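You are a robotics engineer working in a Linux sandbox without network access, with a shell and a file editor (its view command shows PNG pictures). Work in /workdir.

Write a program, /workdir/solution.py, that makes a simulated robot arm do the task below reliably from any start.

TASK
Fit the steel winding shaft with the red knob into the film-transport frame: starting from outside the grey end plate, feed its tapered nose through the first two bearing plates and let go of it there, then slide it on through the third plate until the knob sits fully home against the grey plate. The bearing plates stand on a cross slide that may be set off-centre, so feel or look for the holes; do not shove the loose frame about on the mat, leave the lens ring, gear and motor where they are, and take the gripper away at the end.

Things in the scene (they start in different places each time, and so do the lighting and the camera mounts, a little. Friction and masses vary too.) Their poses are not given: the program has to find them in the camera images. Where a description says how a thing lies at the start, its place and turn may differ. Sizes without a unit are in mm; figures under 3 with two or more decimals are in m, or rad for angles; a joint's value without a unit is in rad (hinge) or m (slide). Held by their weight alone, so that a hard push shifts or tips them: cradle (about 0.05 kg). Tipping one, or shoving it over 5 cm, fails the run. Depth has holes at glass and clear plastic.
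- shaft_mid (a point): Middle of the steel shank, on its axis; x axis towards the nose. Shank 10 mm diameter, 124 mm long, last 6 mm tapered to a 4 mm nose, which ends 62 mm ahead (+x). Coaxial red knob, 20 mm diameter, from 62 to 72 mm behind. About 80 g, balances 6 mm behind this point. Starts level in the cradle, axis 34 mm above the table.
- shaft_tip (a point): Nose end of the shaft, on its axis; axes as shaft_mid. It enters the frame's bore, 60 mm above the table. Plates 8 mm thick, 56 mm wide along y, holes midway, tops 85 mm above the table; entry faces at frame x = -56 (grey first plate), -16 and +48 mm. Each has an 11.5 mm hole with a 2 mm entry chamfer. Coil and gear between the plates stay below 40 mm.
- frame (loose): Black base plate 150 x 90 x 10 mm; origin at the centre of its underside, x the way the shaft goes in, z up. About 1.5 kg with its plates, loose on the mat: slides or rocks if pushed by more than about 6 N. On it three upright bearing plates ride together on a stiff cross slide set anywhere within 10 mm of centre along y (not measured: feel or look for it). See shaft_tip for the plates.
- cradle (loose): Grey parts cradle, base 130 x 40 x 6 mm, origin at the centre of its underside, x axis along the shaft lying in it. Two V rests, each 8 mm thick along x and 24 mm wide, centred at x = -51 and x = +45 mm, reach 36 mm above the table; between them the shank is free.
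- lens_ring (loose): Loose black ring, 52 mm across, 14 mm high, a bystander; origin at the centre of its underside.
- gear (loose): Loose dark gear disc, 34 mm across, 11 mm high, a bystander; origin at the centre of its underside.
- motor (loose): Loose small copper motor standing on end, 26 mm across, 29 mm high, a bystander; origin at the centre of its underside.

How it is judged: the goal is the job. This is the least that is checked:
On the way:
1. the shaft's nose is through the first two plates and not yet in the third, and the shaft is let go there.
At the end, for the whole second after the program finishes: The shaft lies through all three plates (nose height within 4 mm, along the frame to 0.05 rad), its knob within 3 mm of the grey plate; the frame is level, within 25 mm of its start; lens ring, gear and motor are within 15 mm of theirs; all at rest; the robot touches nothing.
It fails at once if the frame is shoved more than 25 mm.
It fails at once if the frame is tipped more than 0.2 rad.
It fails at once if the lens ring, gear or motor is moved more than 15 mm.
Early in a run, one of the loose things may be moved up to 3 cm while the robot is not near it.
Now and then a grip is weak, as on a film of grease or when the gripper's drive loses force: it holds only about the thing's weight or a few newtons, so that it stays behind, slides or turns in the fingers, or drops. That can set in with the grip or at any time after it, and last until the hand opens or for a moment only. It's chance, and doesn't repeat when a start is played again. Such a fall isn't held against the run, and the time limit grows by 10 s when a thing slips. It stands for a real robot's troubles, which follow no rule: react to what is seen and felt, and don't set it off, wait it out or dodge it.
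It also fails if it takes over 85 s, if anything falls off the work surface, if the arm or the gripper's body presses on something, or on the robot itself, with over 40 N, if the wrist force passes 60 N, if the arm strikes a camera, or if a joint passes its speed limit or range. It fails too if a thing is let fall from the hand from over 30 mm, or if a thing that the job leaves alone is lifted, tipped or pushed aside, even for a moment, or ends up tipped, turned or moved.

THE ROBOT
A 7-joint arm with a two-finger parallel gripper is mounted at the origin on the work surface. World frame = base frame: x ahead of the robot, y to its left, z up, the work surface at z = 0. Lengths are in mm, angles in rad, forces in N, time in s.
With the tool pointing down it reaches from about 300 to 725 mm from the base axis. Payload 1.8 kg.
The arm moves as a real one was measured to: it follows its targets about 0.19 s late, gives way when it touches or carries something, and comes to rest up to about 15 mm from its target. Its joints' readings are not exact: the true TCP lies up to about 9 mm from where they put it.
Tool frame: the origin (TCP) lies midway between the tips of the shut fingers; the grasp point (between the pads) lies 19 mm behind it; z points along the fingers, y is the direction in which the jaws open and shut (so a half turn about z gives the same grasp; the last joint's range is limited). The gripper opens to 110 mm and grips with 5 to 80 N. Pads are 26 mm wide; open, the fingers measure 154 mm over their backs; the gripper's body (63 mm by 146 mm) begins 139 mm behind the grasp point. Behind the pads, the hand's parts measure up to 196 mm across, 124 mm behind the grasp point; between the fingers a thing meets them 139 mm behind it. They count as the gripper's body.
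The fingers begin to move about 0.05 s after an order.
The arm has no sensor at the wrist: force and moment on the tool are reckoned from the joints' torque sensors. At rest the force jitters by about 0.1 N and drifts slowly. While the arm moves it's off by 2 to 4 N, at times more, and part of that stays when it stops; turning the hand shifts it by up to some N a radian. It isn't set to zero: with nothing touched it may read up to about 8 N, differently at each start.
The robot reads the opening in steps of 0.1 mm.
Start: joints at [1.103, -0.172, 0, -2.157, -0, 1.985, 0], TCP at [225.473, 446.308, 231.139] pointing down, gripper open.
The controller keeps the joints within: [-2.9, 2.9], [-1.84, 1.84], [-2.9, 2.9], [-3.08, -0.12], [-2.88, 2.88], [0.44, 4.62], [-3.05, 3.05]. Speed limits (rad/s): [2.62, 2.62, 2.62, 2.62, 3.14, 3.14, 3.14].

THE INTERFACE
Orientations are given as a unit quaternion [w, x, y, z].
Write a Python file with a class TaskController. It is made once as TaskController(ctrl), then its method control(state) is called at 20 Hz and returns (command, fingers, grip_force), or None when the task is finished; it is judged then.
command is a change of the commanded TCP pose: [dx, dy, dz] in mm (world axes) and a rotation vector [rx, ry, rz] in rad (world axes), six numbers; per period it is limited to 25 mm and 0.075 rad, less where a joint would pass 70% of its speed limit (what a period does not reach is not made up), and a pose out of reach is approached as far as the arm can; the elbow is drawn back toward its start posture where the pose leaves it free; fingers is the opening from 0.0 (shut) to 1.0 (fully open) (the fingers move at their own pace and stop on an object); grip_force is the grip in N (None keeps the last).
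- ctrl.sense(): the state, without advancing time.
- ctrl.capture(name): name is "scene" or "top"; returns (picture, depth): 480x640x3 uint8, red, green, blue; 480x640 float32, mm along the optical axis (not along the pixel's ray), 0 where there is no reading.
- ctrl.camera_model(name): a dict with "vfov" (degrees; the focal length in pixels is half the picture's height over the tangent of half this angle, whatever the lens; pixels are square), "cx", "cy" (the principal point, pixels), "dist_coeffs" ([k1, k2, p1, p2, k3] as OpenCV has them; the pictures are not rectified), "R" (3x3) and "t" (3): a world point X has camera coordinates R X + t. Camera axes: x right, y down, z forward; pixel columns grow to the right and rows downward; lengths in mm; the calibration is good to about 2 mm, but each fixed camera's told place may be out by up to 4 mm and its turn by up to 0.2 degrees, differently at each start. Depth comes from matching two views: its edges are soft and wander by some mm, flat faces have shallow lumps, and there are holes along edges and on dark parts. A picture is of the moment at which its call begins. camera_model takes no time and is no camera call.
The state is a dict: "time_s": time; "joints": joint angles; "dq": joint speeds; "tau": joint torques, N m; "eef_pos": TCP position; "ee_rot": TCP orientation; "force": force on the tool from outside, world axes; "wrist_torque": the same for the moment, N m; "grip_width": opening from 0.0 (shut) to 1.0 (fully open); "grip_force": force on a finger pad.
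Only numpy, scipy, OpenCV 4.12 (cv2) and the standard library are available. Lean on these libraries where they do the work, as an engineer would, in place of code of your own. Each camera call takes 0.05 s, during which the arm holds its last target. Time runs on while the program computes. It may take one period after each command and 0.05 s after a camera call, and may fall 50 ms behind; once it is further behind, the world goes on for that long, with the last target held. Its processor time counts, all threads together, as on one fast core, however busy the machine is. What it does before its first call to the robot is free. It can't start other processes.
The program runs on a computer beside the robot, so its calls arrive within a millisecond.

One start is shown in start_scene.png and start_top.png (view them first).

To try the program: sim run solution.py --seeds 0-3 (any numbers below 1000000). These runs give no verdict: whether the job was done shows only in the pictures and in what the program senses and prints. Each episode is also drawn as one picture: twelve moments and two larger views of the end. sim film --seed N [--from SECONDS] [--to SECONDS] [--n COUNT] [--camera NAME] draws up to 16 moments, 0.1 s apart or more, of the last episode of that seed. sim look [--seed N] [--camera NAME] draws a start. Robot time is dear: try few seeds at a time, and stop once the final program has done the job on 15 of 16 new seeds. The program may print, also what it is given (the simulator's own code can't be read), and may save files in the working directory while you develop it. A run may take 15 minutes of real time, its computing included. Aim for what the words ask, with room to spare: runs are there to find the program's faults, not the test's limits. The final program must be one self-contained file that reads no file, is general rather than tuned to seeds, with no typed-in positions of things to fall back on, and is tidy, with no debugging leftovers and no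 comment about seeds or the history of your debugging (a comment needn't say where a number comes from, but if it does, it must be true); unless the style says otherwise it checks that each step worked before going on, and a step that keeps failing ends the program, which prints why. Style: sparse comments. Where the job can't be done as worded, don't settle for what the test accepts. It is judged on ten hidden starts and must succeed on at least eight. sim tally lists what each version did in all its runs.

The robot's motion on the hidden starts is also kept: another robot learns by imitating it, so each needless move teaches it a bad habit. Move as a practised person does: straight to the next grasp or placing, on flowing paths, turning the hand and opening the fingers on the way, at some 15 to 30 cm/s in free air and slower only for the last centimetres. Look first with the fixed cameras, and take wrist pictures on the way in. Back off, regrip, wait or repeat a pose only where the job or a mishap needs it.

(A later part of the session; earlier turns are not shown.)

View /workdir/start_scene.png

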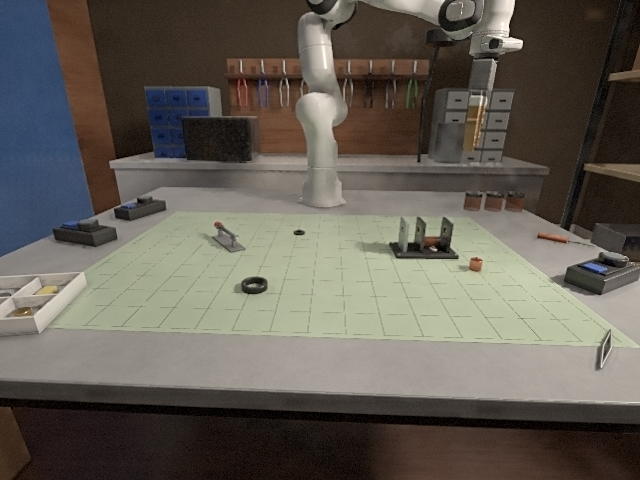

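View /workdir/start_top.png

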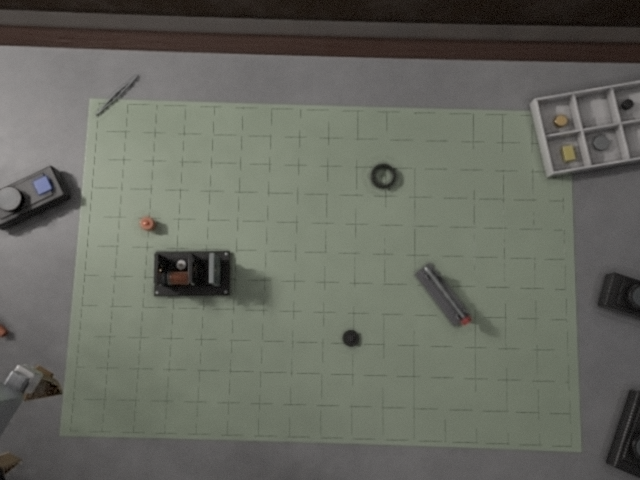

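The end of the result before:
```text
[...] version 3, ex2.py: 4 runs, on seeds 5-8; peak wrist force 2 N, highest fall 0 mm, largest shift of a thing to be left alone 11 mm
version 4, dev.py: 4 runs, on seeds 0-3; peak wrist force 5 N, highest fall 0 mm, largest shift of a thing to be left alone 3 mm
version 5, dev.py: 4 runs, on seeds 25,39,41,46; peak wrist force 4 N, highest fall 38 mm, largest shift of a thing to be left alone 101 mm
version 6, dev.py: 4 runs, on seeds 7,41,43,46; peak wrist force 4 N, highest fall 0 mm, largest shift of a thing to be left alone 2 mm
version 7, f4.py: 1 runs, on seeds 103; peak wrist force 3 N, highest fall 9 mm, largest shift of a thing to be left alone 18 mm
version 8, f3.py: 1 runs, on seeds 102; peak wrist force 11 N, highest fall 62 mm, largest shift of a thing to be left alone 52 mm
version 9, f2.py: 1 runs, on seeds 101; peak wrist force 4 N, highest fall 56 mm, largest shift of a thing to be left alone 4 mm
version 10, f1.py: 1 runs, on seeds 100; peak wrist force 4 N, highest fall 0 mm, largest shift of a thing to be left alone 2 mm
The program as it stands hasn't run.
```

```bash
cd /workdir && cat -n solution.py | sed -n 990,1100p; cat o1 o2 o3 o4; ls pics | tail -20; tail -3 f4.py; grep FAULT= f?.py
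```

```text
   990	        self.servo.firm = True
   991	
   992	    def lay_down(self):
   993	        """Draw a shaft that has turned in the fingers down onto free mat, nose first, and let go of it."""
   994	        heading = self.path.goal[3] + np.pi * (self.side < 0)
   995	        back = -pose(UP, heading)[:3, 0]
   996	        spot = self.tracker.free_spot(self.hand()[:3, 3] * (1, 1, 0))
   997	        self.travel(np.r_[spot - 50 * back + 115 * UP, self.path.goal[3], 0], 180)
   998	        while self.now < self.path.end and not self.dropped:
   999	            yield
  1000	        if self.dropped:
  1001	            self.path.brake(self.now, 0.4)
  1002	        else:
  1003	            self.grip = 5.0
  1004	            self.shift(70 * back - 111 * UP, 70)
  1005	        yield from self.settle()
  1006	
  1007	    def find_again(self):
  1008	        tracker = self.tracker
  1009	        yield from self.let_go()
  1010	        here = self.path.goal
  1011	        if tracker.stayed_behind((yield from self.look("scene"))):
  1012	            return
  1013	        azimuth = np.arctan2(here[1], here[0])
  1014	        for swing in (0.9, -0.9) if azimuth < 0 else (-0.9, 0.9):
  1015	            position = moved(pose(200 * UP, np.clip(azimuth + swing, -1.0, 1.1)), (430, 0, 0))
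  1016	            yaw = np.arctan2(position[1], position[0]) + np.clip(here[3] - azimuth, -2.5, 2.5)
  1017	            self.travel(np.r_[position, yaw, 0], 120)
  1018	            yield from self.settle()
  1019	            top = yield from self.look("top")
  1020	            scene = yield from self.look("scene")
  1021	            tracker.check_frame(top)
  1022	            if tracker.find_stray_shaft(top, scene):
  1023	                return
  1024	        raise Failure("the shaft is lost from sight")
  1025	
  1026	    def run(self):
  1027	        for _ in range(3):
  1028	            top, scene = self.capture("top"), self.capture("scene")
  1029	            unseen = self.tracker.survey(top, scene)
  1030	            if not unseen:
  1031	                break
  1032	            yield from self.until(self.now + 0.3)
  1033	        else:
  1034	            raise Failure(f"cannot find {unseen}")
  1035	        self.tracker.see_hand(scene)
  1036	        self.state = self.ctrl.sense()
  1037	        self.path = Path(self.hand())
  1038	
  1039	        for _ in range(4):
  1040	            if (yield from self.pick()) and (yield from self.carry()) and (yield from self.feed()):
  1041	                break
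  1042	            if self.holding and not self.dropped:
  1043	                yield from self.leave_bore()
  1044	                yield from self.lay_down()
  1045	            yield from self.find_again()
  1046	        else:
  1047	            raise Failure("the shaft could not be picked up and fed through two plates")
  1048	        yield from self.push_home()
  1049	        yield from self.withdraw()
  1050	        print("Done: the knob was felt to meet the grey plate.")
seed 100: ran (24.38 s, 0.08 s of it while the program computed)
  peaks (forces smoothed over 0.04 s; joint_speed as a share of its limit): {'wrist_N': 3.45, 'joint_speed': 0.33}
  printed:
    fault ('carry', 0.0, 0.9, 25) at 5.78
    (6.53, 'check_held', 'scene', 'moved') [ 0.    0.    0.    0.    0.    0.    0.    0.    0.   -2.51 -2.44 -0.05] 
    (6.93, 'check_held', 'scene', 'moved') [ 0.    0.    0.    0.    0.    0.    0.    0.    0.   -6.13 -1.42  0.22] 
    (9.43, 'check_held', 'scene', 'moved') [ 0.    0.    0.    0.    0.    0.    0.    0.    0.    6.01  4.62 -0.18] 
    (10.13, 'check_held', 'scene', 'moved') [ 0.    0.    0.    0.    0.    0.    0.    0.    0.   -1.51 -1.91  0.03] 
    (10.33, 'check_held', 'scene', 'moved') [ 0.    0.    0.    0.    0.    0.    0.    0.    0.    0.97  2.06 -0.03] 
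    (10.53, 'check_held', 'scene', 'moved') [ 0.    0.    0.    0.    0.    0.    0.    0.    0.   -1.03 -1.57  0.02] 
    (12.98, 'press', 15.33, False) depth 65.2
    (17.38, 'press', 18.58, False) depth 61.1
    (18.58, 'press', 18.93, True) depth 62.8
    (20.38, 'press', 20.93, False) depth 61.6
    (20.93, 'press', 21.28, True) depth 64.3
    Done: the knob was felt to meet the grey plate.
    id 53723 frame [607.12  11.01  -3.08   9.26] held [-27.94  16.86  -0.04] dq [-2.57 -1.72 -0.91 -6.58 22.33 -6.5  -3.22]
seed 100 drawn, picture: /workdir/pics/film_31_100.png
1 run
seed 101: ran (27.35 s, 0.2 s of it while the program computed)
  peaks (forces smoothed over 0.04 s; joint_speed as a share of its limit): {'wrist_N': 3.7, 'joint_speed': 0.39}
  printed:
    fault ('carry', 1.4, 0.3, 25) at 6.41
    (6.56, 'regain', 7.06, False) depth -12.7
    (5.01, 'carry', 7.06, False) depth -12.7
    (10.66, 'see_hand', 'top', 0.0) [0. 0. 0. 0. 0. 0. 0. 0. 0. 0. 0. 0.] 
    (10.86, 'find_stray_shaft', 'top', np.True_) [  0.     0.     0.     0.   153.87 149.24 -29.97   0.05  -0.01   0.     0.     0.  ] [653.03  75.56   1.45  -5.18 634.5  -73.64   3.94   1.47  -0.01 -23.89  16.99   0.  ]
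    (15.9, 'check_held', 'scene', 'moved') [0.   0.   0.   0.   0.   0.   0.   0.   0.   1.69 4.84 0.05] 
    (17.9, 'press', 20.1, False) depth 61.9
    (22.25, 'press', 23.55, False) depth 54.8
    (23.55, 'press', 24.25, True) depth 61.0
    Done: the knob was felt to meet the grey plate.
    id 52032 frame [653.09  75.59   1.45  -5.17] held [-21.77   7.07   0.05] dq [ 1.61  1.77 -2.06 -4.63 21.39 -4.77  2.98]
seed 101 drawn, picture: /workdir/pics/film_29_101.png
1 run
seed 102: ran (27.9 s, 0.15 s of it while the program computed)
  peaks (forces smoothed over 0.04 s; joint_speed as a share of its limit): {'wrist_N': 10.79, 'joint_speed': 0.49}
  printed:
    (1.48, 'see_hand', 'top', 0.0) [0. 0. 0. 0. 0. 0. 0. 0. 0. 0. 0. 0.] 
    fault ('carry', 1.1, 0.25, 10.2) at 6.18
    (6.33, 'regain', 6.83, False) depth 60.9
    (5.08, 'carry', 6.83, False) depth 60.9
    (9.83, 'see_hand', 'top', 0.0) [0. 0. 0. 0. 0. 0. 0. 0. 0. 0. 0. 0.] 
    (10.03, 'find_stray_shaft', 'top', np.True_) [  0.     0.     0.     0.   -32.49  43.17 -27.59  -0.42   0.05   0.     0.     0.  ] [457.5   27.16  -0.01   4.07 472.8  -79.65   6.37   1.27   0.05 -23.97  17.46  -0.05]
    (18.6, 'press', 20.8, False) depth 60.5
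    (22.9, 'press', 24.2, False) depth 55.5
    (24.2, 'press', 24.8, True) depth 61.1
    Done: the knob was felt to meet the grey plate.
    id 54490 frame [457.47  27.15  -0.01   4.08] held [-23.53   3.99  -0.05] dq [ -0.42   3.1   -1.3   -2.42  22.02 -10.8  -10.46]
seed 102 drawn, picture: /workdir/pics/film_32_102.png
1 run
seed 103: ran (25.82 s, 0.22 s of it while the program computed)
  peaks (forces smoothed over 0.04 s; joint_speed as a share of its limit): {'wrist_N': 3.16, 'joint_speed': 0.38}
  printed:
    fault ('feed', 1.0, 0.2, 10.5) at 9.64
    (9.04, 'press', 10.09, True) depth 24.4
    (10.34, 'regain', 11.24, False) depth 20.2
    (8.64, 'feed', 11.24, False) depth 20.2
    (14.69, 'find_stray_shaft', 'top', np.True_) [  0.     0.     0.     0.   -98.01 414.08 -26.45  -0.3    0.03   0.     0.     0.  ] [511.52 124.08   0.33   7.89 390.63  94.66   7.39   0.3    0.03 -23.37  17.2    0.  ]
    (15.67, 'check_loose', 'top', 'moved') [ 0.    0.    0.    0.    0.99 -2.44  0.    0.    0.    0.    0.    0.  ] 
    (19.47, 'press', 19.92, True) depth 2.3
    (21.27, 'check_frame', 'scene', 'moved') [ 4.32  1.31 -0.01  0.    0.    0.    0.    0.    0.    0.    0.    0.  ] 
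    (22.62, 'press', 23.02, True) depth 5.9
    (23.12, 'check_frame', 'scene', 'moved') [ 4.66  1.3  -0.01  0.    0.    0.    0.    0.    0.    0.    0.    0.  ] 
    (24.42, 'check_frame', 'scene', 'moved') [ 7.    2.1  -0.02  0.    0.    0.    0.    0.    0.    0.    0.    0.  ] 
    Stopped: the frame keeps being pushed along the mat.
    id 51683 frame [527.56 128.74   0.3    7.9 ] held [-23.2    6.08   0.  ] dq [ 1.45  2.01 -2.19 -5.11 24.5  -5.76 -4.4 ]
seed 103 drawn, picture: /workdir/pics/film_30_103.png
1 run
look_24.png
look_25.png
look_26.png
look_27.png
look_28.png
look_29.png
look_3.png
look_30.png
look_31.png
look_32.png
look_33.png
look_34.png
look_35.png
look_36.png
look_4.png
look_5.png
look_6.png
look_7.png
look_8.png
look_9.png
            pickle.dump(d,open(f'/workdir/data/r{s.id}.pkl','wb'));pickle.dump(s.P[:30]+s.P[30:][-12:],open(f'/workdir/data/p{s.id}.pkl','wb'))
            return None
        return s.fault(r)
f1.py:FAULT=[('carry',0.0,0.9,25)]
f2.py:FAULT=[('carry',1.4,0.3,25)]
f3.py:FAULT=[('carry',1.1,0.25,10.2)]
f4.py:FAULT=[('feed',1.0,0.2,10.5)]
```

View /workdir/pics/film_32_102.png

View /workdir/pics/film_30_103.png

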